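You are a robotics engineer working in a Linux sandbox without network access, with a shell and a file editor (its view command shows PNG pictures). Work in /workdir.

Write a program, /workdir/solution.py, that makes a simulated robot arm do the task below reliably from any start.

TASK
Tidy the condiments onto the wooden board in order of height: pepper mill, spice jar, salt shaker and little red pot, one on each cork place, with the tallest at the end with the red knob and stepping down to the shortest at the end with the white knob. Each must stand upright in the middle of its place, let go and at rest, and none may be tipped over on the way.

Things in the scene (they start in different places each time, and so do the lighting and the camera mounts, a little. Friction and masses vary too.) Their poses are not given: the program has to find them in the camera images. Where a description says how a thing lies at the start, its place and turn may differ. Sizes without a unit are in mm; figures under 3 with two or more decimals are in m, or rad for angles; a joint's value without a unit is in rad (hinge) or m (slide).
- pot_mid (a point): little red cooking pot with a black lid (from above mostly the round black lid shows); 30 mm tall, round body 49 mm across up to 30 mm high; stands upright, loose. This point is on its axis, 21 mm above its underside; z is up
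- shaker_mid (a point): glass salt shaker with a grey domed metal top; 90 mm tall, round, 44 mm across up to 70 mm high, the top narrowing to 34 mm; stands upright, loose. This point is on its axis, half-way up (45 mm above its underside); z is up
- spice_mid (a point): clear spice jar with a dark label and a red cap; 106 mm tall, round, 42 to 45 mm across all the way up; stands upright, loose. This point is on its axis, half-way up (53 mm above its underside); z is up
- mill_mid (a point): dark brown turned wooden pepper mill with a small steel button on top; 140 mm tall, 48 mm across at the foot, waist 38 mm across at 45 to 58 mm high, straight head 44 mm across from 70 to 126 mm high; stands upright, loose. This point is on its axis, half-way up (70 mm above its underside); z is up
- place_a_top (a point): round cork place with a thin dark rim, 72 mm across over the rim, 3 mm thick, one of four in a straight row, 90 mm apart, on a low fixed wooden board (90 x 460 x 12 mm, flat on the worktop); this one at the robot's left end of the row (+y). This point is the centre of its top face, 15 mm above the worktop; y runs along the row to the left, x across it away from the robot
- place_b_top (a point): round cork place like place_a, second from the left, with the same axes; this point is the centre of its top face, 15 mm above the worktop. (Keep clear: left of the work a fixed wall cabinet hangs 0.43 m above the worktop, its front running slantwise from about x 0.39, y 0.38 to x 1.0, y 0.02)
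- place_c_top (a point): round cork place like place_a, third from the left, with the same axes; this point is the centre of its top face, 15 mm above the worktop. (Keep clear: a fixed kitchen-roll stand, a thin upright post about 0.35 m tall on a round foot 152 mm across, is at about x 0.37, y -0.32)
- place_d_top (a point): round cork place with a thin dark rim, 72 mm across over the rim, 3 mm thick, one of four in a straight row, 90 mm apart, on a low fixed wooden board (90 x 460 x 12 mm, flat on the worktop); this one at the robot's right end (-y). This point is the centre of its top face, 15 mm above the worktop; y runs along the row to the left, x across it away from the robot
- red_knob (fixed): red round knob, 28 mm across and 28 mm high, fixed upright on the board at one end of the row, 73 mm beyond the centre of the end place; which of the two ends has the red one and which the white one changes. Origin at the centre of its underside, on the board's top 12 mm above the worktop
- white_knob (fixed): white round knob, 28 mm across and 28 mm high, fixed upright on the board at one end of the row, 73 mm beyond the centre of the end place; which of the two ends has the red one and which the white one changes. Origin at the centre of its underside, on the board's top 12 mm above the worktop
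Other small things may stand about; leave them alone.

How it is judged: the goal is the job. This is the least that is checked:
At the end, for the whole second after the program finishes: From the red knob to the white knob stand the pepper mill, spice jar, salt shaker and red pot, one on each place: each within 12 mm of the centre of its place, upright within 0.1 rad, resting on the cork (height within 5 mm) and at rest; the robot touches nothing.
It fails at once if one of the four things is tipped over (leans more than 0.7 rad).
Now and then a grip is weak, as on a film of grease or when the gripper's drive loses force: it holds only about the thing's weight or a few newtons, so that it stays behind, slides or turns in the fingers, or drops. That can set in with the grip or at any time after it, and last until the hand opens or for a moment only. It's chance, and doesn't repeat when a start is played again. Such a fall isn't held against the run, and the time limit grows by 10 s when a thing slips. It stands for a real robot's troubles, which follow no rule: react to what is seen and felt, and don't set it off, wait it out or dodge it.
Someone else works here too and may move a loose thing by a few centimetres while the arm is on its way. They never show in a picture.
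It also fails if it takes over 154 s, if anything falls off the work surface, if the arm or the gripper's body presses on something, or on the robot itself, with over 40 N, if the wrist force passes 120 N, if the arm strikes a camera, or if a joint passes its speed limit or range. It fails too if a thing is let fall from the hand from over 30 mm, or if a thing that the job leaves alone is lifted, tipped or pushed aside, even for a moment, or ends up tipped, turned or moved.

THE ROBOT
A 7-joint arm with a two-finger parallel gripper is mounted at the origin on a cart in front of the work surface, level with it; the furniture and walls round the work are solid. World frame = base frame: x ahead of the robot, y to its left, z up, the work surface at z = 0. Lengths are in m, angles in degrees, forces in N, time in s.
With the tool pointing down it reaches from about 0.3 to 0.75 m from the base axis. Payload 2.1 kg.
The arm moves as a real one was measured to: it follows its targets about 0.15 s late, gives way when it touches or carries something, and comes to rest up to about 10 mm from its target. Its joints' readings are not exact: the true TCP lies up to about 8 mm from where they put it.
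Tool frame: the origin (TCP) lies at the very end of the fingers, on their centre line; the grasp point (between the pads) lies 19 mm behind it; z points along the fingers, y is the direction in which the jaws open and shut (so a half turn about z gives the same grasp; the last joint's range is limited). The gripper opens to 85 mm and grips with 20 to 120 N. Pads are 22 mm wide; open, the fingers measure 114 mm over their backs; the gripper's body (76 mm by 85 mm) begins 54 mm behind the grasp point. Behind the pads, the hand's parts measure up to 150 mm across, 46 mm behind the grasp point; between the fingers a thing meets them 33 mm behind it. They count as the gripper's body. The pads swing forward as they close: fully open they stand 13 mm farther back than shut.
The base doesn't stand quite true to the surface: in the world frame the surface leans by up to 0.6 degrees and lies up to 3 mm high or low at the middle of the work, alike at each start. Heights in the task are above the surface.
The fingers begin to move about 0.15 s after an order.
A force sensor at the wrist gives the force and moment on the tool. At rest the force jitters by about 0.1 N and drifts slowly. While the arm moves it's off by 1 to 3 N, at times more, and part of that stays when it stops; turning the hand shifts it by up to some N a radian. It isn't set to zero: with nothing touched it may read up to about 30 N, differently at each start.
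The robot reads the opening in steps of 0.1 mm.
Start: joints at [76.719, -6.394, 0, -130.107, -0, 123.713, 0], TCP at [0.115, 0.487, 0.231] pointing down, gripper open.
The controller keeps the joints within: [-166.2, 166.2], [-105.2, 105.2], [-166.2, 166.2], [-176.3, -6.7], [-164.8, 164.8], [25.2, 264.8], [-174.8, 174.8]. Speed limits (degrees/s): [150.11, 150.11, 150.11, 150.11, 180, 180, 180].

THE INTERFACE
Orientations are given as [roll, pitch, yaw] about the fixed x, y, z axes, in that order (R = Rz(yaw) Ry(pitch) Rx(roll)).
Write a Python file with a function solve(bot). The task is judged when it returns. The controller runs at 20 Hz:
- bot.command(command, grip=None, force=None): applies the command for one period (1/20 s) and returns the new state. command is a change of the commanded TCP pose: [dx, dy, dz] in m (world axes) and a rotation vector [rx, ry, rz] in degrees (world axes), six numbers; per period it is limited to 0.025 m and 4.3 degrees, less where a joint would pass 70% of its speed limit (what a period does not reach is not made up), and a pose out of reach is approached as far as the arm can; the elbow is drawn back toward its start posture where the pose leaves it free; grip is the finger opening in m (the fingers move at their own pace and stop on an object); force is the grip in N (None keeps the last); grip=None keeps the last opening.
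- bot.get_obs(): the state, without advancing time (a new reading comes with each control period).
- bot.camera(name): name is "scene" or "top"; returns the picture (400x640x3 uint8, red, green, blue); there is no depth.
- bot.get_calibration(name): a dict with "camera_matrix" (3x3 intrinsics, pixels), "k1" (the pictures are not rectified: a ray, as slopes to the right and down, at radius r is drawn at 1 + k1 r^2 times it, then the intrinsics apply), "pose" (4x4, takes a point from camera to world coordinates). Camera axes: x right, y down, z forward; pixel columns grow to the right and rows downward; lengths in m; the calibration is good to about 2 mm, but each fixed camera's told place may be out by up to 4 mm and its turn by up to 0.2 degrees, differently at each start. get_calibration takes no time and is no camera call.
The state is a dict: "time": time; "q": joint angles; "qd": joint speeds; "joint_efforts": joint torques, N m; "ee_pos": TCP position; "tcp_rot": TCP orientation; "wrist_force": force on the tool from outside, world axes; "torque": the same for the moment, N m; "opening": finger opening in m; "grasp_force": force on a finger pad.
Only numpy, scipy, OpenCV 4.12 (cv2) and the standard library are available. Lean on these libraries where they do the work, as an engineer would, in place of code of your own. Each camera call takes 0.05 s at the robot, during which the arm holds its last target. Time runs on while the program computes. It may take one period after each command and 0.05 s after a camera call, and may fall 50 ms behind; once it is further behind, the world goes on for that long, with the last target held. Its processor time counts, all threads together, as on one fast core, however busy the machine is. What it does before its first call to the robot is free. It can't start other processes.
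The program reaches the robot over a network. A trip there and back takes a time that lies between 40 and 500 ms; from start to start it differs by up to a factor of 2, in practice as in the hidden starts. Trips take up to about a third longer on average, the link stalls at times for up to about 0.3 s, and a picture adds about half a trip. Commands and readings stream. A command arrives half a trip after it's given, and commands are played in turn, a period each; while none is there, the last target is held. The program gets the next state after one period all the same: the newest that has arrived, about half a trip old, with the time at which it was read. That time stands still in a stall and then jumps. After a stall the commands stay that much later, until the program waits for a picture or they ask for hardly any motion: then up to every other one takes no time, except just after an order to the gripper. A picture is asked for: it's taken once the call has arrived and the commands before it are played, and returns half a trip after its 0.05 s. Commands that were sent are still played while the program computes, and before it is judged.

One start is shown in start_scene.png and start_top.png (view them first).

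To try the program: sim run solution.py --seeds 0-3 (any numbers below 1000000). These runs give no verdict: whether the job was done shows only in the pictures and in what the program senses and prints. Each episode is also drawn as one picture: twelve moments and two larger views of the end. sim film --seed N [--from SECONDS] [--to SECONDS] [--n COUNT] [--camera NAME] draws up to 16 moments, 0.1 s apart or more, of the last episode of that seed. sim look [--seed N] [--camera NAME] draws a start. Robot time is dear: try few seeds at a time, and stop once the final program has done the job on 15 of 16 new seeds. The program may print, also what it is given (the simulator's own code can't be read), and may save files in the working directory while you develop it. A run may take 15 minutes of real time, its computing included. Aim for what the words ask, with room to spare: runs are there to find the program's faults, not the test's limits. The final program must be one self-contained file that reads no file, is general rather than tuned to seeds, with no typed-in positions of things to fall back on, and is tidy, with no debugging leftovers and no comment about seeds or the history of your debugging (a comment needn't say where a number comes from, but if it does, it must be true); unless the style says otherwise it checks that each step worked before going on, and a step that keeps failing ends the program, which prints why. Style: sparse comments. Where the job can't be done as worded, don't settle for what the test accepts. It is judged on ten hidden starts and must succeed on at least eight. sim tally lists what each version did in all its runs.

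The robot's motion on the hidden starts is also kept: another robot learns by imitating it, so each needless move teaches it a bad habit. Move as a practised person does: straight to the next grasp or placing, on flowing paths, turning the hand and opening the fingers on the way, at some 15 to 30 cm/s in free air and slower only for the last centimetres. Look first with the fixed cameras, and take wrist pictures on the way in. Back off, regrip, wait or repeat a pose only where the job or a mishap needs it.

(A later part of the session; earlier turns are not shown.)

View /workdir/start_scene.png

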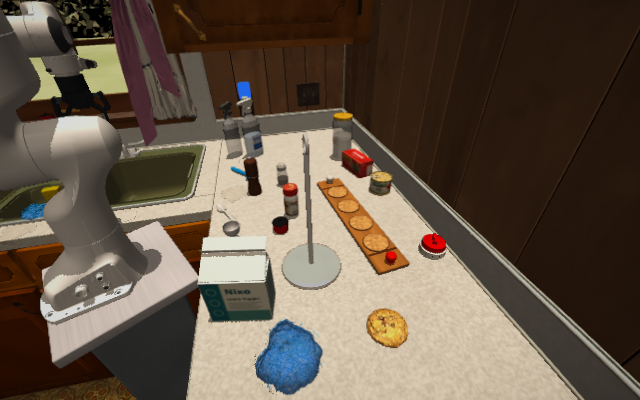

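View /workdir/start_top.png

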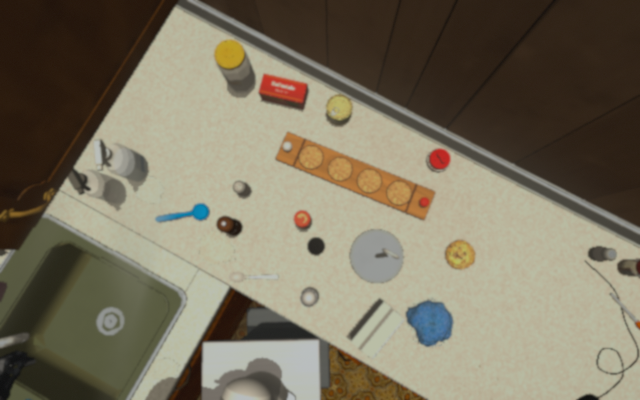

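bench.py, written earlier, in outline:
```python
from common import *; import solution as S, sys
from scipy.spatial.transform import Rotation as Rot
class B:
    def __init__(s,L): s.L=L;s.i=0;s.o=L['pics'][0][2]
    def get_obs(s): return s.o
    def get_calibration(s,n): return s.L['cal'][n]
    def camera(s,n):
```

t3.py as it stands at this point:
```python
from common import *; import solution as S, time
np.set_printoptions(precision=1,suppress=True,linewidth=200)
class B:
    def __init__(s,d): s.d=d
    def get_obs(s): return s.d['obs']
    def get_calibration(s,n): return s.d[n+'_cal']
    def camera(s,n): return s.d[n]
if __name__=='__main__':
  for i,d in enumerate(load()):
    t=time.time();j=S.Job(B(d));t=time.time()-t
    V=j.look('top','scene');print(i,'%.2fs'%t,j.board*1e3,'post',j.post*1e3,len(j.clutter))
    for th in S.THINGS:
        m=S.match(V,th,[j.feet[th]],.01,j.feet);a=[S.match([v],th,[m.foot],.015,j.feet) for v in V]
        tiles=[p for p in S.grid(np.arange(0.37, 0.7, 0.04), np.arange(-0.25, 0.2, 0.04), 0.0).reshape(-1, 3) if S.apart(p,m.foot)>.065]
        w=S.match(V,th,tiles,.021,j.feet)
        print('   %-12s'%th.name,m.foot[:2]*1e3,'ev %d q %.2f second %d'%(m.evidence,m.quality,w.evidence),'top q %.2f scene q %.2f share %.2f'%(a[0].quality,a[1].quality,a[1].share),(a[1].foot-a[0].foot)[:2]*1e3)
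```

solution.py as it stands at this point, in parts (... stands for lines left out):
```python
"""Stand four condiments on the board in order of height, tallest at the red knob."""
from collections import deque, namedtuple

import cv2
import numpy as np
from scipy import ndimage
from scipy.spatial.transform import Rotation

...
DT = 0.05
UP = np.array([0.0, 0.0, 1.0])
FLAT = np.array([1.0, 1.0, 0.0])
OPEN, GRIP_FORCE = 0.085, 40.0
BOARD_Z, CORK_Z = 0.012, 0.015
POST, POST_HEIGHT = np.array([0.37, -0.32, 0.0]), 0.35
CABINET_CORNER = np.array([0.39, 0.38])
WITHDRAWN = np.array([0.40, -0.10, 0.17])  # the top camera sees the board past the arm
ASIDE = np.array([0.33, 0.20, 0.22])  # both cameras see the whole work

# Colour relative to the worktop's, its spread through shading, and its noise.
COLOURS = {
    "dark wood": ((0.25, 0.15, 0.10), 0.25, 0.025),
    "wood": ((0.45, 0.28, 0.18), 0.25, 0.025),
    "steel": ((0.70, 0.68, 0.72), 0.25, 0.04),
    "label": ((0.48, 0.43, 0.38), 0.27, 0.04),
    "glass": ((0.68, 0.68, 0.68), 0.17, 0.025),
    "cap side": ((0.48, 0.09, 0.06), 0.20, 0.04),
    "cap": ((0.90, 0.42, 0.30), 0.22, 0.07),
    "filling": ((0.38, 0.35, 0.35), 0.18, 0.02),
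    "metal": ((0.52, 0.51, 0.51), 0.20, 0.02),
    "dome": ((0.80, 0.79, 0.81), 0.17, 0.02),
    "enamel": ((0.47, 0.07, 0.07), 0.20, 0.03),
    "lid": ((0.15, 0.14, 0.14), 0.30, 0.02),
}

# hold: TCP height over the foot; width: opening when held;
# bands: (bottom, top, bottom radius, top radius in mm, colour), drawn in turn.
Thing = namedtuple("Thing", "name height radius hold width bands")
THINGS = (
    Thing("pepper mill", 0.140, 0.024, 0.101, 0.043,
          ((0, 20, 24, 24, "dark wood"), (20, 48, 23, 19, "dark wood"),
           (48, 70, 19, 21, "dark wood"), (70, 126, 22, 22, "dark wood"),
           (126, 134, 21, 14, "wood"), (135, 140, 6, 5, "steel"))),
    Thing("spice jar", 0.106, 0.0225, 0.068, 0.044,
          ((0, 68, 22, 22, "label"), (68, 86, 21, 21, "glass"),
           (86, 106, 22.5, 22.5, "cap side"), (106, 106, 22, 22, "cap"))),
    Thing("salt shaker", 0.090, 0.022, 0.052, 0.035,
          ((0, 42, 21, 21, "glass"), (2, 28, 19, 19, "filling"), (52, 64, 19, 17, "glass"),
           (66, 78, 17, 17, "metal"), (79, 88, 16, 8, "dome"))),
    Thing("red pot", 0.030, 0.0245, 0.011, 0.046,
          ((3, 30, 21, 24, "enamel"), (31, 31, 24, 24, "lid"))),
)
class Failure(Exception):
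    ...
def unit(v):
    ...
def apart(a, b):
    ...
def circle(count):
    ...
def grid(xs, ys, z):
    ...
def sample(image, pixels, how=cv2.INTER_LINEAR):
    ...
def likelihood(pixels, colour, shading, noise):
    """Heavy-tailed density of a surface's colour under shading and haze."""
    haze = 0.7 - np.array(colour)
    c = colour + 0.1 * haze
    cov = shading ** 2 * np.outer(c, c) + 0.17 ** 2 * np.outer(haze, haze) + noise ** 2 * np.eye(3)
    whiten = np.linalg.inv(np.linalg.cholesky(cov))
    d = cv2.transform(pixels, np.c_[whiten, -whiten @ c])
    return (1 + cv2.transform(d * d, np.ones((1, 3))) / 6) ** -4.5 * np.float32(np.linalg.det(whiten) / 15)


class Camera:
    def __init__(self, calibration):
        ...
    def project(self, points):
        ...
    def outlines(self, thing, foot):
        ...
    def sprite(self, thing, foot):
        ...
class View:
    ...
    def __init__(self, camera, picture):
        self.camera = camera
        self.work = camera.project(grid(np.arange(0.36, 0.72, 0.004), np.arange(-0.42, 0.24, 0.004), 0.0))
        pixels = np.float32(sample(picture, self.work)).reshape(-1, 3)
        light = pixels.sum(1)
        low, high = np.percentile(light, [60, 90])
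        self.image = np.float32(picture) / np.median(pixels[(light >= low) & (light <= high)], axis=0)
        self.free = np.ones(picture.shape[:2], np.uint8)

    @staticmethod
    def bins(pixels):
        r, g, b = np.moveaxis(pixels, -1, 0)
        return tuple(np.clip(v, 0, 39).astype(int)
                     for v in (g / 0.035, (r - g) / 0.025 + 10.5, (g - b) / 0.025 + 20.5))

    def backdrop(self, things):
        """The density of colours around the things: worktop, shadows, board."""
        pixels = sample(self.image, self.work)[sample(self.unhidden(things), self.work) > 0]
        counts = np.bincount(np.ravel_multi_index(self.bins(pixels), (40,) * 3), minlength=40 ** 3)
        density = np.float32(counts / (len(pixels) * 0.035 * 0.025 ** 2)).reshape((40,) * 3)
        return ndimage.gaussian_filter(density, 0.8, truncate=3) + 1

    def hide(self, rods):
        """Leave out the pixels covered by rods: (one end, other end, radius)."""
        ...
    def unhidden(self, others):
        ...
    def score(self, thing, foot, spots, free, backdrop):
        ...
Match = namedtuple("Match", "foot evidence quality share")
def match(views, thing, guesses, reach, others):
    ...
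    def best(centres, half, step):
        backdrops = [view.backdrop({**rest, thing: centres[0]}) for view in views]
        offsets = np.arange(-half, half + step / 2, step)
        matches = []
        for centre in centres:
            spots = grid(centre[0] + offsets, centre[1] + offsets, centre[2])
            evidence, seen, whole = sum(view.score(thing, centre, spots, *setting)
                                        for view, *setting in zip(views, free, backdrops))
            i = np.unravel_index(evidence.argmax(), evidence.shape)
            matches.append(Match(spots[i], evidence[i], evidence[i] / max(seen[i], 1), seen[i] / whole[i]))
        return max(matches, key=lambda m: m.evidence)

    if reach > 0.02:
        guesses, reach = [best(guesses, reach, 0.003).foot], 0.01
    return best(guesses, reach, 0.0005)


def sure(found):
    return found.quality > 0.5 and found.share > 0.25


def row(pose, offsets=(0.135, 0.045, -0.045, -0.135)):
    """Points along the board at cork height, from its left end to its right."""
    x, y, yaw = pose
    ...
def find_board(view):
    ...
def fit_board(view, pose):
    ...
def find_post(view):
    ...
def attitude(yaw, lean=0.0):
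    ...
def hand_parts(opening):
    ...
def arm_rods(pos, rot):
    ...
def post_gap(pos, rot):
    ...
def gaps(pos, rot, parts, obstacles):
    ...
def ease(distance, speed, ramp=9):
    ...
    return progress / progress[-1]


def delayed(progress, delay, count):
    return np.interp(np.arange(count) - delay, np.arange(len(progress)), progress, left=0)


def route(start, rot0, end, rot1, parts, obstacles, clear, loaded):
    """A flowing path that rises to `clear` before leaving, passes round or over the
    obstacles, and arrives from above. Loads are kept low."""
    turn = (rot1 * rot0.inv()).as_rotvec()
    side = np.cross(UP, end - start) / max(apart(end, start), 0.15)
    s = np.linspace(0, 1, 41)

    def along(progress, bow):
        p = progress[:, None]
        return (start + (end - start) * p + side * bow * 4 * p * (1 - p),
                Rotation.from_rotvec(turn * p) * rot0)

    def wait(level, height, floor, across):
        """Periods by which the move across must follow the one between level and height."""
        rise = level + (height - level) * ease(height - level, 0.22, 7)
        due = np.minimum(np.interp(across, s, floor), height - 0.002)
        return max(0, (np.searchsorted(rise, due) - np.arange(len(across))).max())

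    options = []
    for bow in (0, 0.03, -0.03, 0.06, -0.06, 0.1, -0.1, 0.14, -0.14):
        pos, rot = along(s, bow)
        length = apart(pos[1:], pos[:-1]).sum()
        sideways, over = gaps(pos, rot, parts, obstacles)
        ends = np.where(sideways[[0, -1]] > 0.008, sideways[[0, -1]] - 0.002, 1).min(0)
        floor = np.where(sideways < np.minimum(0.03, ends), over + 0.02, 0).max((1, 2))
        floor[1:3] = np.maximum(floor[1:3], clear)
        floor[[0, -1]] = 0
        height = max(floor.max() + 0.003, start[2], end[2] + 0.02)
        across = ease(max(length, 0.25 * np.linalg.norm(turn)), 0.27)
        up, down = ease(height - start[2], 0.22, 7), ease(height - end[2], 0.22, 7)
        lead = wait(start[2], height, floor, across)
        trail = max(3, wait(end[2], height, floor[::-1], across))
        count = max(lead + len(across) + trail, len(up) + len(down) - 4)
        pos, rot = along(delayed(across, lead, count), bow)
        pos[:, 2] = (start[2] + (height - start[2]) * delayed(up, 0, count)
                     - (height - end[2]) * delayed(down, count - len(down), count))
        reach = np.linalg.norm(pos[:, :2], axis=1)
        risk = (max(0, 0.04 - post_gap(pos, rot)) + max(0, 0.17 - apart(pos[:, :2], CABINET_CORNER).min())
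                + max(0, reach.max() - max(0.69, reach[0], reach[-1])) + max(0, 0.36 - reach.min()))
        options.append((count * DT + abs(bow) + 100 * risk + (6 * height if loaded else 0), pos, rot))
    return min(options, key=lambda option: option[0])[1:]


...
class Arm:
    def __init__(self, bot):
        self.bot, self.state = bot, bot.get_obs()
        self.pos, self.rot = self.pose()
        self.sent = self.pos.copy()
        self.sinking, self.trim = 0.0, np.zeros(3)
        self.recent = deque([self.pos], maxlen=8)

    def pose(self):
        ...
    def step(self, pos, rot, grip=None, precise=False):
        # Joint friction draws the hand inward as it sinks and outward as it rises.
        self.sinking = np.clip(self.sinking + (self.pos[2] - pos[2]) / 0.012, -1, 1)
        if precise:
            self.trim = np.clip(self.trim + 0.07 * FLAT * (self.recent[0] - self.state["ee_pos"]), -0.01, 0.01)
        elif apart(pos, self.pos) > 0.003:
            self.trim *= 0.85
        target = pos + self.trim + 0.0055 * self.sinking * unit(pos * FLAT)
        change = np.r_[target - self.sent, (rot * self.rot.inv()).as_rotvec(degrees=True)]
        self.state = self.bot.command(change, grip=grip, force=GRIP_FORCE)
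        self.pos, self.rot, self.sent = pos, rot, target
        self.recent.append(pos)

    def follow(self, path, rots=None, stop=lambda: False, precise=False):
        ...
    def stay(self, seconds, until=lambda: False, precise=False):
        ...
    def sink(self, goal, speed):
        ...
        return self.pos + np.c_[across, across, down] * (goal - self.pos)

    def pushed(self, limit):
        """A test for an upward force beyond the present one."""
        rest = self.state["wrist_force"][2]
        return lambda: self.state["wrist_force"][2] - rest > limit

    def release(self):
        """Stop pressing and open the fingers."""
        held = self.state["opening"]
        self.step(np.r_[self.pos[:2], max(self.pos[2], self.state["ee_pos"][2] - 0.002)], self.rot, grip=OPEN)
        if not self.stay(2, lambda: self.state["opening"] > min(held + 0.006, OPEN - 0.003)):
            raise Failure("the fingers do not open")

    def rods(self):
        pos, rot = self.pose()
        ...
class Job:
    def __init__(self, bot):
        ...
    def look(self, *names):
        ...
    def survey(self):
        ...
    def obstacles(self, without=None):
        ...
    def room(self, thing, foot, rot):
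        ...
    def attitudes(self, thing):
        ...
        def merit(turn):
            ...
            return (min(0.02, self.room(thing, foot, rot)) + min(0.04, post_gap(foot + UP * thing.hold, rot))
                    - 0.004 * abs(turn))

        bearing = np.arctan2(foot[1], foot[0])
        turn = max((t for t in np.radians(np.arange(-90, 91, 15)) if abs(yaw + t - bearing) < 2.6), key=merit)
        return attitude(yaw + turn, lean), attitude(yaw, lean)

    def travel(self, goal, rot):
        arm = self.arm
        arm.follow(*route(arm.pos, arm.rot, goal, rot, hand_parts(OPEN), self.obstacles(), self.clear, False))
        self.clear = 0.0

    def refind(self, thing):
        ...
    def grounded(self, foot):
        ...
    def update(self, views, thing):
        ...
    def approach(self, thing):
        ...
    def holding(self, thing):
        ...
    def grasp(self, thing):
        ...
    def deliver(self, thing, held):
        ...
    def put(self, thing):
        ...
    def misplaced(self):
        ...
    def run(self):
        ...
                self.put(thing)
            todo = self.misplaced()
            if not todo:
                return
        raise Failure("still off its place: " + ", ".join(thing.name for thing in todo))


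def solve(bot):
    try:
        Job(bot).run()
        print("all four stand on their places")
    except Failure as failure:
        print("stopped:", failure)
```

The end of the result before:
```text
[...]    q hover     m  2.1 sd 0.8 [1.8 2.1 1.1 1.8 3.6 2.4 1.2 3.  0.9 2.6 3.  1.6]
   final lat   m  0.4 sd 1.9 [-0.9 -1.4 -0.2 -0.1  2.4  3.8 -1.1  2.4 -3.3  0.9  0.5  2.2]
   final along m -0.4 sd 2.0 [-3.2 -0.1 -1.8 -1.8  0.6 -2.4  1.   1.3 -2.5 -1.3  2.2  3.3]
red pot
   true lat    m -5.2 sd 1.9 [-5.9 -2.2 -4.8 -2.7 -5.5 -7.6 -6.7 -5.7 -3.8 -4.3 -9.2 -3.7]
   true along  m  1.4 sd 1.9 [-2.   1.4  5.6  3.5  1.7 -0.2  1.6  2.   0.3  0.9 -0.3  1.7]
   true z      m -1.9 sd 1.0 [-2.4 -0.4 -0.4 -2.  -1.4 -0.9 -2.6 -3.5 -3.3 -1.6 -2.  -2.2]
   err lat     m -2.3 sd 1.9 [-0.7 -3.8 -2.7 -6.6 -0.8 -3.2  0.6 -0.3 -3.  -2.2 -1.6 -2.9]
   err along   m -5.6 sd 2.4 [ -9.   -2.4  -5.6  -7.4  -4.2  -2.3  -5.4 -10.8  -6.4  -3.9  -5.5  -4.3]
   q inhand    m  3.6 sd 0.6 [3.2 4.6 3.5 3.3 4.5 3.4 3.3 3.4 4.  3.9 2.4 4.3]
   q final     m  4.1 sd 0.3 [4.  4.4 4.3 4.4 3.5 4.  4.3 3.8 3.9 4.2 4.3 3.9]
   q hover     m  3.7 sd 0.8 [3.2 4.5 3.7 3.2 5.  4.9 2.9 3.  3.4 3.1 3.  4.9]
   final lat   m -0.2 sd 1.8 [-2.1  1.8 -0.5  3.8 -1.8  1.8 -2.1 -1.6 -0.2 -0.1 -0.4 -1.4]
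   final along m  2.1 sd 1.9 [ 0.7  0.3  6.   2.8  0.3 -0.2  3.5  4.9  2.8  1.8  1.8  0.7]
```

```bash
cd /workdir; cat > a6.py <<'E'
from bench import *
ims=[]
for f,j,t,V,o,held,ot,fin,hov in cases(sorted(glob.glob('data/run_*'))[2:8]):
    exp=o['ee_pos']+RR(o).apply(held);true=fin.foot-(ot['ee_pos']+RR(ot).apply(held))
    m=S.match(V,t,[exp],.02,j.feet);v=V[0]
    u,w=v.camera.project(exp+S.UP*t.height/2).astype(int);k=5
    im=(v.image*190).clip(0,255).astype(np.uint8)[...,::-1].copy();fr=v.unhidden({a:b for a,b in j.feet.items() if a is not t})
    im[fr==0,0]=np.clip(im[fr==0,0].astype(int)+50,0,255)
    im=cv2.resize(im[w-36:w+36,u-25:u+25],None,fx=k,fy=k,interpolation=cv2.INTER_NEAREST)
    for p,c in((m.foot,(0,255,0)),(exp+true,(0,255,255))):
        pts=np.vstack([a for a,_ in v.camera.outlines(t,p)]);cv2.polylines(im,[cv2.convexHull(np.int32((pts-[u-25,w-36]+.5)*k))],True,c,1)
    ims.append(im)
    L=pickle.load(open(f,'rb'));i=[p[3] for p in L['pics'] if p[2]['time']==o['time']][0]
    print(t.name,[('%.2f'%(x[2]['time']-o['time']),((x[2]['ee_pos']-o['ee_pos'])*1e3).round(1).tolist()) for x in L['log'][i-1:i+2]],(RR(o)*RR(ot).inv()).as_rotvec(degrees=True))
cv2.imwrite('pics/z.png',np.hstack([np.vstack(ims[i:i+4]) for i in range(0,len(ims)-3,4)]))
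E
python3 a6.py
```

View /workdir/pics/z.png

```text
pepper mill [('-0.26', [-4.1, 3.4, 10.6]), ('0.05', [0.9, -0.1, 0.8]), ('0.10', [1.6, -0.2, 1.5])] [-0.  -0.5  0.2]
spice jar [('-0.22', [-3.2, 1.0, 6.1]), ('0.05', [0.8, -0.2, 0.7]), ('0.10', [1.4, -0.4, 1.3])] [-0.2 -0.7  0. ]
salt shaker [('-0.22', [-4.3, 0.2, 6.6]), ('0.04', [0.6, -0.4, 0.7]), ('0.10', [1.1, -1.0, 1.4])] [-1.1 -0.7  0.3]
red pot [('-0.22', [-4.0, 4.1, 1.0]), ('0.05', [0.9, -0.5, 0.8]), ('0.10', [1.4, -0.6, 1.1])] [-0.7  0.2  0.1]
pepper mill [('-0.25', [-5.9, -1.7, 9.0]), ('0.05', [0.7, -0.5, 1.0]), ('0.10', [1.1, -0.9, 1.7])] [-1.4 -0.4  0.2]
spice jar [('-0.25', [-5.3, 0.3, 7.9]), ('0.06', [0.7, -0.6, 1.0]), ('0.11', [1.0, -0.9, 1.5])] [-1.2 -0.5  0.3]
salt shaker [('-0.24', [-5.3, 0.5, 8.5]), ('0.05', [0.6, -0.7, 0.9]), ('0.09', [0.8, -1.1, 1.4])] [-1.5 -0.6  0.4]
red pot [('-0.43', [-5.7, 3.9, 2.2]), ('0.06', [-0.1, -0.1, 0.0]), ('0.09', [-0.0, -0.0, 0.0])] [-0.1 -0.4 -0.1]
pepper mill [('-0.18', [-4.6, 0.1, 4.6]), ('0.05', [0.6, -0.6, 1.0]), ('0.10', [0.9, -1.2, 1.9])] [-1.5  0.3 -0.2]
spice jar [('-0.37', [-12.5, 0.2, 20.7]), ('0.04', [0.5, -0.7, 0.8]), ('0.09', [0.8, -1.5, 1.5])] [-1.1 -0.4  0.3]
salt shaker [('-0.33', [-10.1, 2.2, 19.6]), ('0.04', [0.6, -0.2, 0.8]), ('0.09', [1.2, -0.4, 1.7])] [-0.5 -0.8  0.1]
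red pot [('-0.18', [-4.1, 0.2, 4.7]), ('0.05', [1.7, -0.3, 1.5]), ('0.10', [2.9, -0.5, 2.6])] [-0.1 -0.7  0. ]
pepper mill [('-0.26', [-7.8, -1.3, 12.3]), ('0.05', [0.5, -0.9, 0.8]), ('0.10', [0.8, -1.9, 1.6])] [-1.1  0.6  0.4]
spice jar [('-0.19', [-3.1, 1.9, 5.2]), ('0.05', [0.8, -0.4, 1.0]), ('0.09', [1.2, -0.7, 1.7])] [-0.4 -0.5 -0.1]
salt shaker [('-0.20', [-4.0, 0.6, 5.6]), ('0.05', [0.9, -0.4, 0.9]), ('0.09', [1.4, -0.6, 1.5])] [-0.3 -0.7  0. ]
red pot [('-0.20', [-4.3, 0.4, 6.8]), ('0.05', [0.8, -0.2, 0.9]), ('0.10', [1.4, -0.4, 1.7])] [-0.2 -0.8  0. ]
pepper mill [('-0.25', [-6.7, -1.7, 10.6]), ('0.06', [0.8, -1.0, 1.0]), ('0.10', [1.1, -1.8, 1.7])] [-1.4  0.4  0.1]
spice jar [('-0.31', [-9.2, 4.2, 21.2]), ('0.06', [0.9, -0.4, 0.8]), ('0.10', [1.6, -0.6, 1.6])] [-0.2 -0.6  0. ]
salt shaker [('-0.26', [-5.8, 0.2, 7.5]), ('0.05', [0.7, -0.2, 0.9]), ('0.10', [1.1, -0.2, 1.4])] [-0.3 -0.9  0.1]
red pot [('-0.25', [-4.9, 0.4, 12.1]), ('0.05', [0.7, -0.1, 0.4]), ('0.11', [1.5, -0.1, 1.2])] [ 0.1 -0.7  0.3]
pepper mill [('-0.24', [-6.7, -1.0, 7.9]), ('0.05', [0.6, -0.9, 1.0]), ('0.10', [0.9, -1.8, 1.7])] [-1.4  0.2  0.2]
spice jar [('-0.29', [-9.7, -2.1, 13.6]), ('0.04', [0.4, -0.7, 0.9]), ('0.10', [0.7, -1.5, 1.7])] [-1.1 -0.2  0.3]
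salt shaker [('-0.23', [-4.3, 1.4, 6.6]), ('0.07', [0.9, -0.2, 1.3]), ('0.12', [1.3, -0.3, 1.9])] [-0.1 -0.8  0.3]
red pot [('-0.32', [-9.1, 1.4, 18.0]), ('0.05', [0.8, -0.1, 1.0]), ('0.09', [1.2, -0.1, 1.7])] [-0.5 -0.6  0.1]
```

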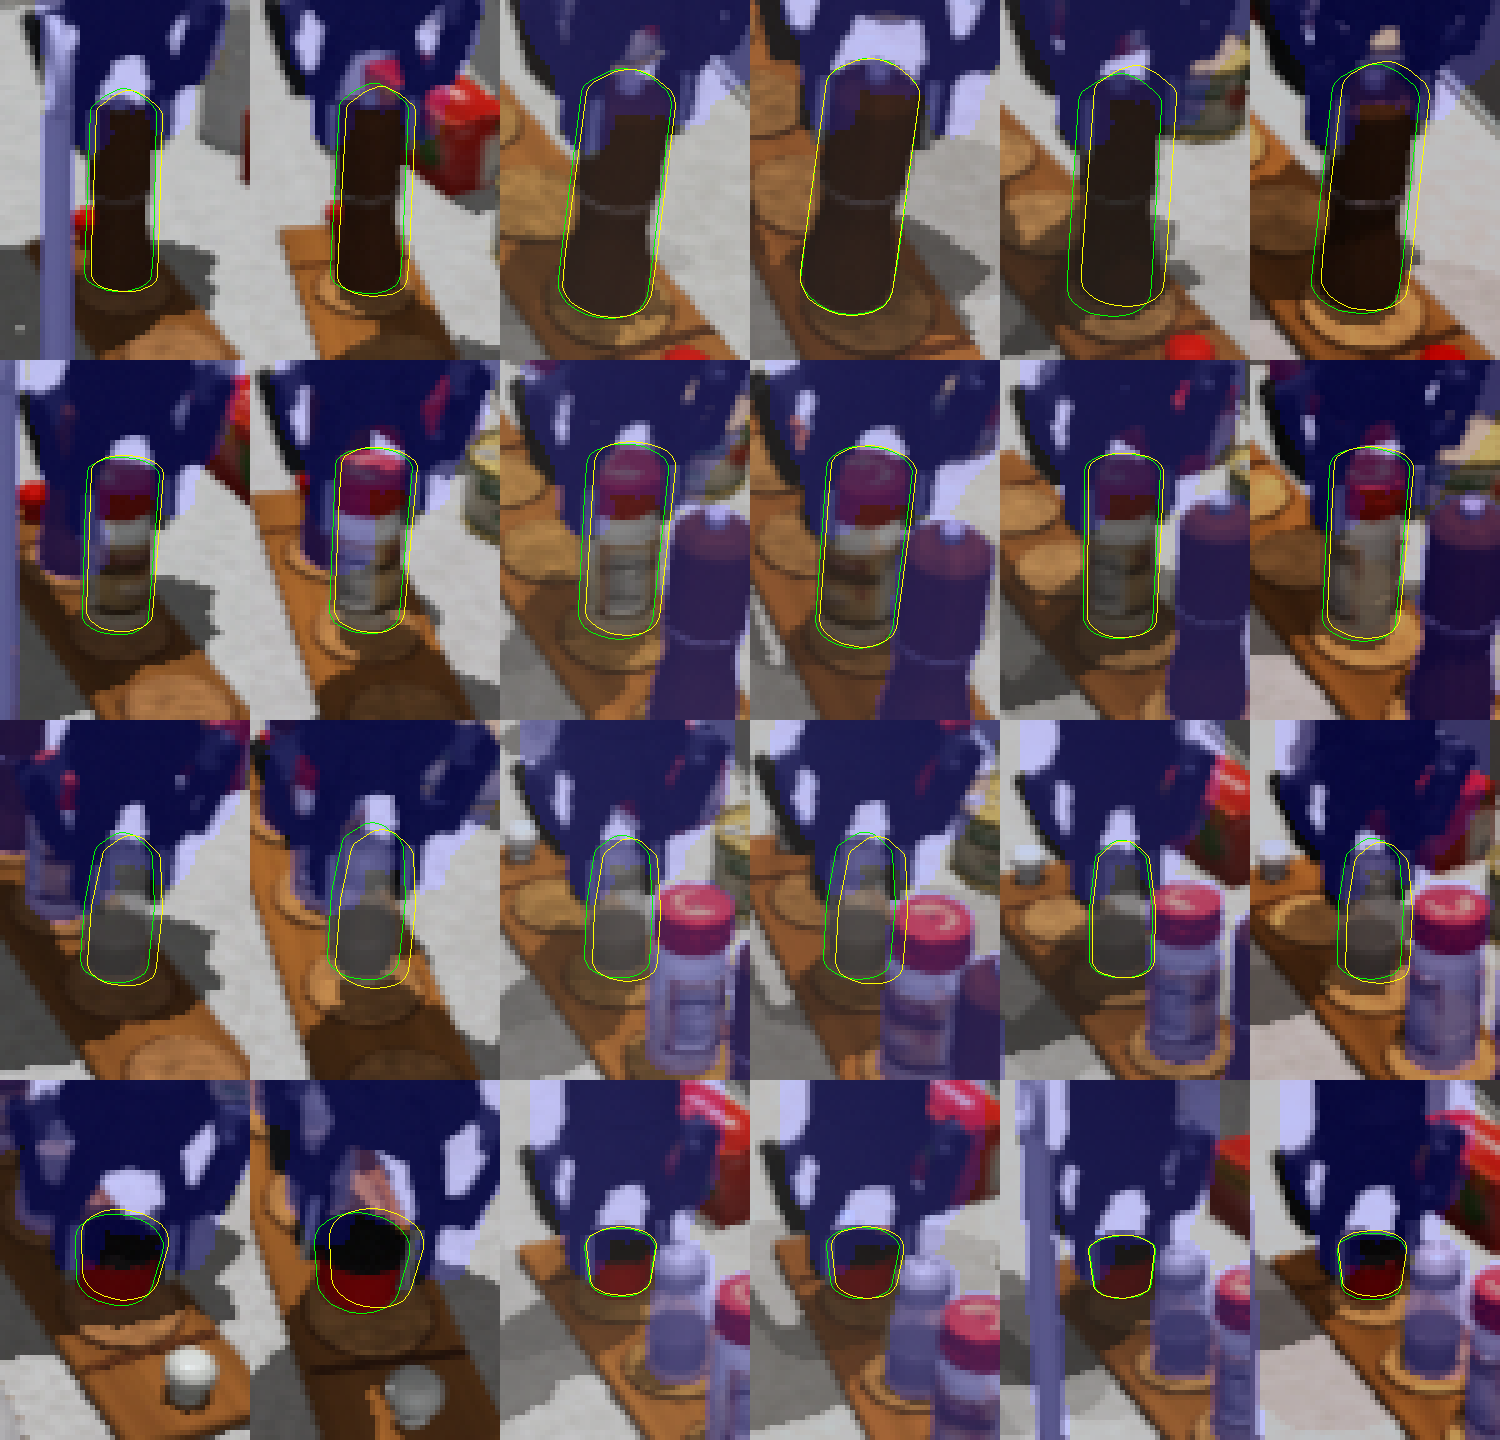

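```bash
cd /workdir; cat > a7.py <<'E'
from bench import *
np.set_printoptions(precision=2)
for f in sorted(glob.glob('data/run_*')):
    L=pickle.load(open(f,'rb'));b=B(L);j=S.Job(b);P=L['pics']
    b.i=[i for i,p in enumerate(P) if p[0]=='top'][-1];V=j.look('top');t=S.THINGS[2];m=S.match(V,t,[j.places[t]],.02,j.places);v=V[0]
    c,cov=v.camera.sprite(t,m.foot);print('%.2f'%m.quality,end=' ')
    for k,w in cov.items():
        px=v.image[c[1]:c[1]+w.shape[0],c[0]:c[0]+w.shape[1]];print(k,int(w.sum()),(px*w[...,None]).sum((0,1))/w.sum(),end=' ')
    print()
E
python3 a7.py
```

```text
2.08 glass 54 [0.6  0.52 0.46] filling 40 [0.48 0.43 0.4 ] metal 24 [0.7  0.64 0.59] dome 114 [0.83 0.79 0.77] 
2.14 glass 55 [0.56 0.5  0.45] filling 45 [0.5  0.46 0.43] metal 25 [0.63 0.59 0.57] dome 111 [0.79 0.78 0.77] 
1.73 glass 51 [0.6  0.52 0.47] filling 33 [0.51 0.46 0.44] metal 22 [0.64 0.6  0.57] dome 111 [0.81 0.79 0.8 ] 
1.28 glass 52 [0.59 0.53 0.48] filling 38 [0.49 0.45 0.42] metal 23 [0.69 0.63 0.59] dome 111 [0.74 0.69 0.67] 
1.58 glass 53 [0.62 0.54 0.48] filling 44 [0.52 0.47 0.44] metal 24 [0.71 0.63 0.59] dome 108 [0.84 0.78 0.76] 
0.97 glass 54 [0.6  0.49 0.43] filling 41 [0.45 0.39 0.37] metal 24 [0.72 0.61 0.55] dome 113 [0.85 0.77 0.74] 
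2.32 glass 55 [0.55 0.48 0.43] filling 45 [0.4  0.37 0.34] metal 25 [0.66 0.61 0.57] dome 114 [0.79 0.76 0.74] 
0.81 glass 54 [0.6  0.49 0.44] filling 48 [0.45 0.38 0.36] metal 24 [0.74 0.62 0.57] dome 107 [0.85 0.75 0.71] 
2.36 glass 53 [0.66 0.59 0.52] filling 41 [0.62 0.56 0.51] metal 22 [0.64 0.61 0.59] dome 108 [0.81 0.8  0.81] 
2.26 glass 54 [0.54 0.46 0.4 ] filling 48 [0.42 0.38 0.35] metal 25 [0.58 0.53 0.5 ] dome 108 [0.79 0.77 0.76] 
1.77 glass 55 [0.56 0.49 0.44] filling 46 [0.48 0.43 0.4 ] metal 25 [0.59 0.54 0.52] dome 112 [0.78 0.76 0.75] 
0.24 glass 53 [0.62 0.51 0.46] filling 40 [0.47 0.4  0.39] metal 23 [0.77 0.64 0.59] dome 110 [0.86 0.75 0.72]
```

```bash
cd /workdir; python3 - <<'E'
s=open('solution.py').read()
def rep(a,b):
    global s
    assert s.count(a)==1,(a,s.count(a)); s=s.replace(a,b)
rep('''    """Heavy-tailed density of a surface's colour under shading and haze."""''','''    """Heavy-tailed density of a surface's colour under shading, haze and a warm or cool cast."""''')
rep('''    cov = shading ** 2 * np.outer(c, c) + 0.17 ** 2 * np.outer(haze, haze) + noise ** 2 * np.eye(3)
''','''    spreads = np.array([shading * c, 0.17 * haze, 0.06 * c * [1, 0, -0.6]])
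    cov = spreads.T @ spreads + noise ** 2 * np.eye(3)
''')
rep('"glass": ((0.68, 0.68, 0.68), 0.17, 0.025)','"glass": ((0.68, 0.66, 0.65), 0.19, 0.025)')
rep('"metal": ((0.52, 0.51, 0.51), 0.20, 0.02)','"metal": ((0.56, 0.54, 0.53), 0.22, 0.02)')
rep('"dome": ((0.80, 0.79, 0.81), 0.17, 0.02)','"dome": ((0.81, 0.79, 0.79), 0.17, 0.02)')
rep('''        self.work = camera.project(grid(np.arange(0.36, 0.72, 0.004), np.arange(-0.42, 0.24, 0.004), 0.0))
''','''        self.work = camera.project(grid(np.arange(0.36, 0.72, 0.005), np.arange(-0.42, 0.24, 0.005), 0.0))
''')
rep('''    def backdrop(self, things):
        """The density of colours around the things: worktop, shadows, board."""
        pixels = sample(self.image, self.work)[sample(self.unhidden(things), self.work) > 0]
''','''    def backdrop(self, things, near):
        """The density of colours between the things, above all near one point."""
        around = self.camera.project(near + grid(*[np.linspace(-0.09, 0.09, 100)] * 2, 0.0))
        free = self.unhidden(things)
        pixels = np.vstack([sample(self.image, at)[sample(free, at) > 0] for at in (self.work, around)])
''')
rep("view.backdrop({**rest, thing: centres[0]})","view.backdrop({**rest, thing: centres[0]}, centres[0])")
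rep('''            i = np.unravel_index(evidence.argmax(), evidence.shape)
''','''            in_reach = abs(np.linalg.norm(spots, axis=-1) - 0.525) < 0.225
            evidence = np.where(in_reach, evidence, -1e4)
            i = np.unravel_index(evidence.argmax(), evidence.shape)
''')
rep("def route(start, rot0, end, rot1, parts, obstacles, clear, loaded):","def route(start, rot0, end, rot1, parts, obstacles, clear, drop, loaded=False):")
rep('''obstacles, and arrives from above. Loads are kept low."""''','''obstacles, and comes down by at least `drop` at its end. Loads are kept low."""''')
rep("end[2] + 0.02)","end[2] + drop)")
rep('''        across = ease(max(length, 0.25 * np.linalg.norm(turn)), 0.27)
        up, down = ease(height - start[2], 0.22, 7), ease(height - end[2], 0.22, 7)
        lead = wait(start[2], height, floor, across)
        trail = max(3, wait(end[2], height, floor[::-1], across))
''','''        across = ease(max(length, 0.25 * np.linalg.norm(turn)), 0.27, 11)
        up, down = ease(height - start[2], 0.22, 7), ease(height - end[2], 0.22, 11)
        lead = wait(up, start[2], height, floor, across)
        trail = max(6 if loaded else 2, wait(down, end[2], height, floor[::-1], across))
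''')
rep('''    def wait(level, height, floor, across):''','''    def wait(upright, level, height, floor, across):''')
rep("rise = level + (height - level) * ease(height - level, 0.22, 7)","rise = level + (height - level) * upright")
rep('''        self.recent = deque([self.pos], maxlen=8)
''','''        self.tip = np.zeros(3)  # the point in the tool frame that precise moves steer
        self.recent = deque([(self.pos, self.rot)], maxlen=8)
''')
rep('''            self.trim = np.clip(self.trim + 0.07 * FLAT * (self.recent[0] - self.state["ee_pos"]), -0.01, 0.01)
''','''            due, actual = (p + r.apply(self.tip) for p, r in (self.recent[0], self.pose()))
            self.trim = np.clip(self.trim + 0.08 * FLAT * (due - actual), -0.01, 0.01)
''')
rep("self.recent.append(pos)","self.recent.append((pos, rot))")
rep('''    def release(self):
        """Stop pressing and open the fingers."""
        held = self.state["opening"]
''','''    def set_down(self, goal):
        """Lower until the load is felt to stand, at most a little past the goal, and let go."""
        touched = self.pushed(3)
        if self.follow(self.sink(goal - UP * 0.014, 0.035), stop=touched, precise=True):
            self.stay(0.5, touched)
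        print("  touch", touched(), np.round((self.pose()[0] + self.pose()[1].apply(self.tip) - goal - self.rot.apply(self.tip)) * 1000, 1), self.state["opening"])
        self.release()

    def release(self):
        """Stop pressing and open the fingers."""
        held, self.tip = self.state["opening"], np.zeros(3)
''')
a=s.index('    def travel(self, goal, rot):');b=s.index('def solve(bot)')
s=s[:a]+'''    def travel(self, goal, rot, drop=0.0):
        arm = self.arm
        arm.follow(*route(arm.pos, arm.rot, goal, rot, hand_parts(OPEN), self.obstacles(), self.clear, drop))
        self.clear = 0.0

    def refind(self, thing):
        """Draw aside and search the whole work for a thing."""
        self.travel(ASIDE, attitude(np.pi / 2))
        views = self.look("top", "scene")
        tiles = grid(np.arange(0.35, 0.8, 0.1), np.arange(-0.45, 0.3, 0.1), 0.0).reshape(-1, 3)
        foot = match(views, thing, tiles, 0.051, self.feet).foot
        on_board = apart(row(self.board, np.linspace(-0.19, 0.19, 39)), foot).min() < 0.05
        found = match(views, thing, [np.r_[foot[:2], CORK_Z * on_board]], 0.03, self.feet)
        print("  refind", thing.name, found)
        if not sure(found, 1.0):
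            raise Failure(f"the {thing.name} is not to be seen standing; it may have fallen over")
        self.feet[thing] = found.foot

    def track(self, views, thing, slack):
        """Follow a thing that has moved by more than slack. False if it should show and does not."""
        foot = self.feet[thing]
        near = match(views, thing, [foot], 0.005, self.feet)
        far = match(views, thing, [foot], 0.075, self.feet)
        if near.quality < 0.8 or apart(far.foot, foot) > 0.007: print("  track", thing.name, ["%s %d q%.2f s%.2f" % (np.round((m.foot - foot)[:2] * 1000), *m[1:]) for m in (near, far)])
        if sure(far, 0.8) and far.evidence > near.evidence + 20:
            if apart(far.foot, foot) > slack:
                print(f"the {thing.name} has moved")
                self.feet[thing] = far.foot
            return True
        return near.quality > 0.2 or near.share < 0.25

    def approach(self, thing):
        """Come over the thing and see at the last moment where it and the others stand."""
        above = UP * (thing.height + 0.015)
        foot = self.feet[thing]
        self.travel(foot + above, self.attitudes(thing)[0], 0.02)
        views = self.look("scene")
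        for other in (thing, *(t for t in THINGS if t is not thing)):
            if not self.track(views, other, 0.008 if other is thing else 0.016):
                print(f"the {other.name} is not where it was")
                self.refind(other)
                return False
        rot = self.attitudes(thing)[0]
        if self.feet[thing] is not foot or not rot.approx_equal(self.arm.rot):
            self.travel(self.feet[thing] + above, rot)
        return True

    def weak(self):
        return self.arm.state["grasp_force"] < 0.4 * GRIP_FORCE

    def empty(self, thing):
        return self.arm.state["opening"] < thing.width - 0.008 or self.arm.state["grasp_force"] == 0

    def grasp(self, thing):
        arm, foot = self.arm, self.feet[thing]
        self.clear = foot[2] + thing.height + 0.005
        if arm.follow(arm.sink(foot + UP * thing.hold, 0.11), stop=arm.pushed(9), precise=True):
            arm.step(arm.pos, arm.rot, grip=0.0, precise=True)
            arm.stay(0.25, precise=True)
            arm.stay(1.2, lambda: not self.weak())
            arm.stay(DT)
            if not self.weak() and abs(arm.state["opening"] - thing.width) < 0.008:
                return True
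        print(f"no good grip on the {thing.name}")
        arm.release()
        return False

    def deliver(self, thing):
        """Carry the held thing to its place and stand it there, unless the grip fails."""
        arm, place, start = self.arm, self.places[thing], self.arm.pos
        pos, rot = arm.pose()
        # The jaws have centred the thing between them.
        arm.tip, axis = rot.inv().apply([self.feet[thing] - pos, UP]) * [1, 0, 1]
        rot = self.attitudes(thing)[1]
        goal = place - rot.apply(arm.tip)
        parts = np.vstack([hand_parts(thing.width), np.r_[arm.tip, thing.radius]])
        path = route(start, arm.rot, goal + UP * 0.016, rot, parts, self.obstacles(thing), self.clear, 0.02, True)

        def failing():
            return self.empty(thing) or (self.weak() and apart(arm.pos, start) < 0.015)

        if not arm.follow(*path, stop=failing) or arm.stay(0.1, failing):
            return self.recover(thing, start)
        views = self.look("scene")
        if self.empty(thing):
            return self.recover(thing, start)
        goal = goal - self.offset(views, thing, axis)
        arm.set_down(goal)
        self.feet[thing] = place
        self.clear = place[2] + thing.height + 0.005

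    def offset(self, views, thing, axis):
        """How far the held thing is seen to be from where the joints put it."""
        pos, rot = self.arm.pose()
        expected = pos + rot.apply(self.arm.tip) + (rot.apply(axis) - UP) * 0.4 * thing.height
        found = match(views, thing, [expected], 0.02, self.feet)
        print("  inhand", thing.name, np.round((found.foot - expected) * 1000, 1), "%d q%.2f s%.2f" % found[1:])
        if not sure(found):
            return np.zeros(3)
        # Along the line of sight an offset may as well be one of height.
        sight = unit((expected - views[0].camera.pos) * FLAT)
        depth = (found.foot - expected) @ sight
        return found.foot - expected + (np.clip(0.4 * depth, -0.003, 0.003) - depth) * sight

    def recover(self, thing, start):
        """Put a weakly held thing back, or look for one that has slipped out."""
        arm = self.arm
        print(f"the grip on the {thing.name} failed", arm.state["time"], arm.state["opening"], arm.state["grasp_force"])
        if not self.empty(thing):
            arm.follow(arm.sink(np.r_[start[:2], min(arm.pos[2], start[2] + 0.012)], 0.1))
            arm.stay(0.3)
            arm.set_down(start)
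            return
        arm.release()
        if apart(arm.pose()[0], start) > 0.02:
            self.clear = max(arm.pos[2], CORK_Z + thing.height + 0.02)
            self.refind(thing)

    def inspect(self):
        """Withdraw and measure all four from above."""
        self.travel(WITHDRAWN, attitude(self.board[2] + np.pi / 2))
        views = self.look("top")
        for thing, place in self.places.items():
            found = match(views, thing, [place], 0.06, self.feet)
            print("  final", thing.name, np.round((found.foot - place) * 1000, 1), "%d q%.2f s%.2f" % found[1:])
            if sure(found):
                self.feet[thing] = found.foot
            else:
                self.refind(thing)

    def astray(self):
        return [thing for thing in THINGS if apart(self.feet[thing], self.places[thing]) > 0.009]

    def run(self):
        tries = Counter()
        while self.astray():
            thing = self.astray()[0]
            tries[thing] += 1
            if tries[thing] > 5:
                raise Failure(f"the {thing.name} cannot be brought to its place")
            if self.approach(thing) and self.grasp(thing):
                self.deliver(thing)
            if not self.astray():
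                self.inspect()


'''+s[b:]
rep("from collections import deque","from collections import Counter, deque")
rep('''def sure(found):
    return found.quality > 0.5''','''def sure(found, quality=0.5):
    return found.quality > quality''')
open('solution.py','w').write(s)
E
python3 bench.py | grep -E "^[a-z]|err|q "; python3 t3.py > o.txt;  grep -v post o.txt | sort -s -k1,2 | cut -c1-110 | grep -E "shaker|spice" 
cat > t5.py <<'E'
from bench import *; import time
# all-things tracking at every hover picture of the recorded runs
for f in sorted(glob.glob('data/run_*')):
    L=pickle.load(open(f,'rb'));b=B(L);j=S.Job(b);P=L['pics'];k=0;print(f)
    for i in range(2,len(P)):
        if P[i][0]=='top' or P[i-1][0]=='top': continue
        if P[i][2]['opening']<.06: 
            j.feet[S.THINGS[k]]=j.places[S.THINGS[k]];k+=1
            if k==4:break
            continue
        b.i=i;t=time.time();V=j.look('scene')
        for th in S.THINGS:
            if not j.track(V,th,.008 if th is S.THINGS[k] else .016): print('LOST',th.name,k)
        t=time.time()-t
    print('%.3f'%t)
E
python3 t5.py
```

```text
pepper mill
   err lat     m -4.7 sd 2.1 [-6.6 -4.2 -4.4 -4.9 -1.9  0.2 -7.4 -4.7 -5.9 -3.9 -6.1 -7. ]
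   err along   m  0.1 sd 3.4 [ 0.2 -0.6 -3.4  0.8 -2.   5.9  7.5 -1.9  0.2 -5.1 -1.   0.7]
   q inhand    m  2.1 sd 0.8 [1.3 2.1 2.6 3.3 2.2 1.2 1.  1.4 3.  3.7 1.6 2.1]
   q final     m  3.0 sd 0.5 [2.9 2.9 3.8 2.9 2.1 3.6 2.5 2.8 2.8 3.5 2.4 3.4]
   q hover     m  4.1 sd 0.2 [4.1 4.1 4.1 4.1 4.3 4.  3.5 4.  4.4 4.  4.4 4.2]
spice jar
   err lat     m -2.3 sd 0.9 [-1.3 -2.7 -3.5 -3.1 -3.9 -1.6 -1.1 -1.5 -1.6 -2.6 -2.1 -2.4]
   err along   m -4.4 sd 2.5 [-5.8 -8.  -5.3 -2.6 -5.5 -2.8 -2.8 -7.7 -2.3 -6.  -5.   1.4]
   q inhand    m  1.0 sd 0.4 [ 1.1  1.3  0.7  1.5  1.6  0.6 -0.   1.   1.   1.2  1.1  0.7]
   q final     m  2.3 sd 0.3 [2.4 2.5 2.5 2.5 1.6 2.2 2.6 1.9 2.3 2.3 2.4 2.1]
   q hover     m  1.5 sd 0.3 [1.6 1.2 1.6 1.8 1.7 1.8 0.7 1.5 1.3 1.3 1.7 1.4]
salt shaker
   err lat     m -4.2 sd 1.7 [-2.9 -1.4 -5.5 -5.6 -4.4 -7.  -2.5 -4.7 -1.6 -5.3 -5.4 -4.8]
   err along   m  0.7 sd 3.3 [ 2.2 -0.1  3.6  9.2 -0.7  2.2 -1.3 -0.5 -3.1  1.5 -3.5 -1.5]
   q inhand    m  1.6 sd 0.7 [1.6 2.3 0.7 2.6 2.9 1.6 0.8 1.  1.2 2.4 1.5 1. ]
   q final     m  2.1 sd 0.3 [2.1 2.5 2.1 1.4 2.4 2.2 2.5 2.  2.6 2.4 1.8 1.8]
   q hover     m  1.1 sd 0.9 [ 1.1  1.  -0.   1.1  2.5  1.3 -0.2  2.7  0.1  1.3  1.9  0.2]
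red pot
   err lat     m -2.2 sd 1.7 [-0.4 -3.1 -3.  -6.8 -1.2 -2.7 -0.1 -0.3 -2.7 -1.5 -1.6 -2.6]
   err along   m -5.1 sd 2.3 [-8.7 -1.7 -5.6 -7.3 -3.8 -1.9 -4.6 -9.4 -5.3 -3.8 -4.7 -3.9]
   q inhand    m  3.0 sd 0.8 [2.4 4.5 3.  2.5 4.1 2.4 2.7 2.3 3.6 3.3 1.7 3.3]
   q final     m  4.1 sd 0.3 [4.1 4.5 4.2 4.4 3.6 4.  4.4 3.8 4.  4.3 4.4 4. ]
   q hover     m  3.9 sd 0.7 [3.4 4.6 3.8 3.5 4.9 4.8 3.3 3.2 3.7 3.2 3.2 4.8]
   salt shaker  [584.5  53.5] ev 1199 q 2.36 second 49 top q 2.44 scene q 2.29 share 1.00 [ 0. -1.]
   salt shaker  [607.   31.5] ev 874 q 1.81 second -10 top q 1.80 scene q 1.83 share 1.00 [2.  4.5]
   salt shaker  [428.   99.5] ev 1311 q 2.46 second 98 top q 2.19 scene q 2.74 share 1.00 [0.5 4. ]
   salt shaker  [577.5  48. ] ev 1371 q 3.16 second 8 top q 3.19 scene q 3.13 share 0.79 [-0.5  0. ]
   salt shaker  [494.5 -59. ] ev 1408 q 3.06 second 73 top q 2.80 scene q 3.33 share 0.78 [-2.5  0.5]
   salt shaker  [436. -20.] ev 1590 q 2.97 second 21 top q 2.32 scene q 3.50 share 0.98 [1.5 0. ]
   salt shaker  [ 419.5 -137. ] ev 1641 q 3.50 second 37 top q 2.83 scene q 4.05 share 0.71 [-3. -3.]
   salt shaker  [454.5  31.5] ev 1732 q 3.24 second 19 top q 2.95 scene q 3.52 share 1.00 [ 0.5 -1.5]
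   salt shaker  [ 445.  -184.5] ev 1691 q 2.99 second 49 top q 2.33 scene q 3.39 share 1.00 [-2.5  0.5]
   salt shaker  [ 464. -211.] ev 801 q 2.15 second 16 top q 2.09 scene q 2.13 share 0.47 [-2.  -0.5]
   salt shaker  [582. -28.] ev 1384 q 2.73 second 66 top q 2.48 scene q 2.95 share 1.00 [0. 3.]
   salt shaker  [408.5 123.5] ev 992 q 1.83 second 13 top q 1.93 scene q 1.79 share 1.00 [ 2.5 -0.5]
   salt shaker  [ 495.5 -106. ] ev 1189 q 2.65 second 64 top q 2.45 scene q 2.92 share 0.74 [-2.5 -3. ]
   salt shaker  [424.5   2.5] ev 1692 q 3.08 second 29 top q 2.37 scene q 3.58 share 1.00 [-1.  -0.5]
   salt shaker  [ 426.5 -179. ] ev 1048 q 1.85 second 52 top q 0.88 scene q 2.44 share 0.90 [0. 2.]
   salt shaker  [427.5 110. ] ev 1756 q 3.20 second 197 top q 3.12 scene q 3.37 share 1.00 [2.5 1. ]
   salt shaker  [ 453. -157.] ev 1250 q 2.22 second 46 top q 1.67 scene q 2.53 share 1.00 [0.5 1.5]
   salt shaker  [ 409.  -160.5] ev 1644 q 3.01 second 20 top q 2.33 scene q 3.38 share 0.97 [ 0.5 -0.5]
   salt shaker  [429.  97.] ev 1474 q 2.80 second 68 top q 2.69 scene q 2.89 share 1.00 [-0.5  0. ]
   salt shaker  [547.5 -42.5] ev 1542 q 3.11 second 12 top q 2.90 scene q 3.36 share 0.98 [-1.  -2.5]
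   spice jar    [ 431.5 -118. ] ev 1645 q 2.03 second -11 top q 2.10 scene q 2.01 share 0.98 [-1.  -1.5]
   spice jar    [434.5  57.5] ev 1669 q 2.19 second -7 top q 2.36 scene q 2.07 share 1.00 [1.5 0.5]
   spice jar    [ 383.5 -174.5] ev 1664 q 1.96 second -4 top q 2.17 scene q 1.87 share 1.00 [0.  0.5]
   spice jar    [ 463.5 -103.5] ev 948 q 2.10 second -10 top q 1.95 scene q 2.34 share 0.37 [ 0.5 -1.5]
   spice jar    [ 391.5 -177. ] ev 2068 q 2.60 second -7 top q 1.94 scene q 2.87 share 0.92 [-0.5 -1.5]
   spice jar    [440. 118.] ev 1786 q 2.30 second -4 top q 2.16 scene q 2.43 share 1.00 [2. 2.]
   spice jar    [432.5 105.5] ev 1905 q 2.42 second 1 top q 2.28 scene q 2.63 share 1.00 [-3.5 -0.5]
   spice jar    [ 410.  -148.5] ev 1480 q 2.33 second -3 top q 2.00 scene q 2.59 share 0.66 [ 1.  -1.5]
   spice jar    [593.  46.] ev 1719 q 2.42 second -8 top q 2.29 scene q 2.56 share 1.00 [-0.5  1.5]
   spice jar    [434.  89.] ev 1403 q 1.80 second -2 top q 1.75 scene q 1.93 share 1.00 [-0.5  4. ]
   spice jar    [449. 102.] ev 1820 q 2.33 second -14 top q 2.40 scene q 2.34 share 1.00 [-0.5  3. ]
   spice jar    [ 414.5 -103. ] ev 1404 q 1.87 second 2 top q 2.36 scene q 1.65 share 0.89 [ 0.5 -3. ]
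   spice jar    [ 441.  -219.5] ev 1122 q 2.20 second -7 top q 1.74 scene q 2.63 share 0.43 [-1. -3.]
   spice jar    [416.5 104.5] ev 1979 q 2.47 second -9 top q 1.96 scene q 2.90 share 1.00 [-1.   0.5]
   spice jar    [513.5 -55. ] ev 1466 q 2.00 second -2 top q 2.09 scene q 1.97 share 0.89 [-1.5 -0.5]
   spice jar    [ 397.  -191.5] ev 1895 q 2.17 second -8 top q 1.31 scene q 2.54 share 1.00 [ 0.5 -1. ]
   spice jar    [452.5 -62. ] ev 1505 q 1.94 second -9 top q 1.81 scene q 2.02 share 1.00 [-0.5 -0.5]
   spice jar    [585.  54.] ev 1706 q 2.45 second -6 top q 2.45 scene q 2.50 share 1.00 [3.5 1.5]
   spice jar    [445. -43.] ev 1894 q 2.45 second -4 top q 2.01 scene q 2.73 share 1.00 [0. 0.]
   spice jar    [441.5 -22.5] ev 1153 q 2.11 second -4 top q 1.73 scene q 2.58 share 0.54 [1.5 0.5]
data/run_1799216316105644423.pkl
0.091
data/run_1799216319248326465.pkl
  track pepper mill ['[5. 4.] 2723 q3.86 s0.96', '[6. 5.] 2720 q3.92 s0.96']
0.091
data/run_1799216330792182816.pkl
  track pepper mill ['[-5.  5.] -304 q-0.61 s0.71', '[-13.  20.] 2576 q4.07 s0.90']
the pepper mill has moved
  track salt shaker ['[-5. -5.] 5 q1.19 s0.02', '[-31. -41.] 8 q1.76 s0.02']
  track salt shaker ['[3. 4.] 17 q3.11 s0.02', '[-12. -16.] 17 q2.94 s0.02']
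  track salt shaker ['[2. 3.] -3 q-0.02 s1.00', '[2. 3.] -4 q-0.02 s1.00']
LOST salt shaker 2
0.090
data/run_1799216333192881993.pkl
  track pepper mill ['[ 5. -5.] -195 q-0.38 s1.00', '[18. -7.] 2087 q4.16 s0.99']
the pepper mill has moved
0.099
data/run_1799216447324131422.pkl
  track pepper mill ['[4. 5.] 3361 q4.12 s1.00', '[5. 6.] 3537 q4.41 s1.00']
  track pepper mill ['[4. 5.] 3329 q4.09 s1.00', '[5. 6.] 3514 q4.39 s1.00']
  track pepper mill ['[4. 5.] 3320 q4.08 s1.00', '[5. 6.] 3510 q4.38 s1.00']
0.097
data/run_1799216449013685065.pkl
0.090
data/run_1799216457959492723.pkl
  track salt shaker ['[3. 1.] 41 q0.14 s1.00', '[3. 2.] 40 q0.14 s1.00']
LOST salt shaker 0
  track red pot ['[-5.  2.] 0 q0.78 s0.00', '[-46. -64.] 0 q-0.23 s0.00']
  track pepper mill ['[5. 0.] 2248 q3.10 s1.00', '[11.  4.] 2815 q3.96 s1.00']
  track spice jar ['[1. 0.] 261 q0.69 s0.66', '[1. 0.] 261 q0.69 s0.66']
  track red pot ['[3. 5.] 1 q1.90 s0.00', '[ 7. 15.] 1 q1.48 s0.00']
  track pepper mill ['[5. 0.] 2212 q3.05 s1.00', '[11.  4.] 2809 q3.95 s1.00']
  track salt shaker ['[4. 2.] -53 q-0.18 s1.00', '[4. 2.] -52 q-0.18 s1.00']
LOST salt shaker 2
  track pepper mill ['[5. 0.] 2138 q2.95 s1.00', '[11.  4.] 2699 q3.79 s1.00']
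0.075
data/run_1799216459595624147.pkl
  track pepper mill ['[5. 4.] 2820 q3.54 s1.00', '[7. 5.] 2849 q3.62 s1.00']
  track pepper mill ['[5. 3.] 2794 q3.51 s1.00', '[7. 5.] 2827 q3.60 s1.00']
  track pepper mill ['[5. 3.] 2776 q3.49 s1.00', '[7. 5.] 2806 q3.57 s1.00']
  track pepper mill ['[5. 3.] 2782 q3.50 s1.00', '[7. 5.] 2808 q3.57 s1.00']
0.099
data/run_1799216527398454827.pkl
  track salt shaker ['[-1. -1.] 34 q0.19 s0.47', '[-0. -1.] 34 q0.19 s0.47']
LOST salt shaker 0
  track salt shaker ['[-1. -1.] 92 q0.52 s0.47', '[-0. -1.] 92 q0.52 s0.47']
  track salt shaker ['[-1. -1.] 25 q0.14 s0.47', '[-0. -0.] 25 q0.14 s0.47']
LOST salt shaker 2
0.092
data/run_1799216540495726779.pkl
  track pepper mill ['[-5.  5.] 28 q0.05 s0.82', '[-19. -11.] 2862 q4.05 s0.89']
the pepper mill has moved
  track spice jar ['[-3. -5.] 51 q1.20 s0.10', '[ -7. -13.] 59 q1.31 s0.11']
  track pepper mill ['[5. 2.] 1858 q3.89 s1.00', '[8. 3.] 1842 q3.88 s1.00']
  track pepper mill ['[5. 1.] 1874 q4.00 s0.98', '[8. 3.] 1884 q4.08 s0.98']
  track pepper mill ['[5. 1.] 1866 q3.99 s0.98', '[8. 3.] 1878 q4.07 s0.98']
0.092
data/run_1799216545610029497.pkl
  track pepper mill ['[5. 2.] 1672 q2.14 s1.00', '[8. 3.] 1665 q2.16 s1.00']
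  track pepper mill ['[5. 2.] 1541 q1.98 s1.00', '[8. 3.] 1571 q2.04 s1.00']
  track pepper mill ['[5. 2.] 1488 q1.91 s1.00', '[8. 3.] 1501 q1.95 s1.00']
0.072
data/run_1799216578905983086.pkl
  track pepper mill ['[5. 5.] 2023 q3.51 s1.00', '[ 9. 14.] 2328 q4.16 s1.00']
the pepper mill has moved
  track salt shaker ['[2. 4.] 85 q0.23 s1.00', '[2. 5.] 75 q0.21 s1.00']
0.069
```

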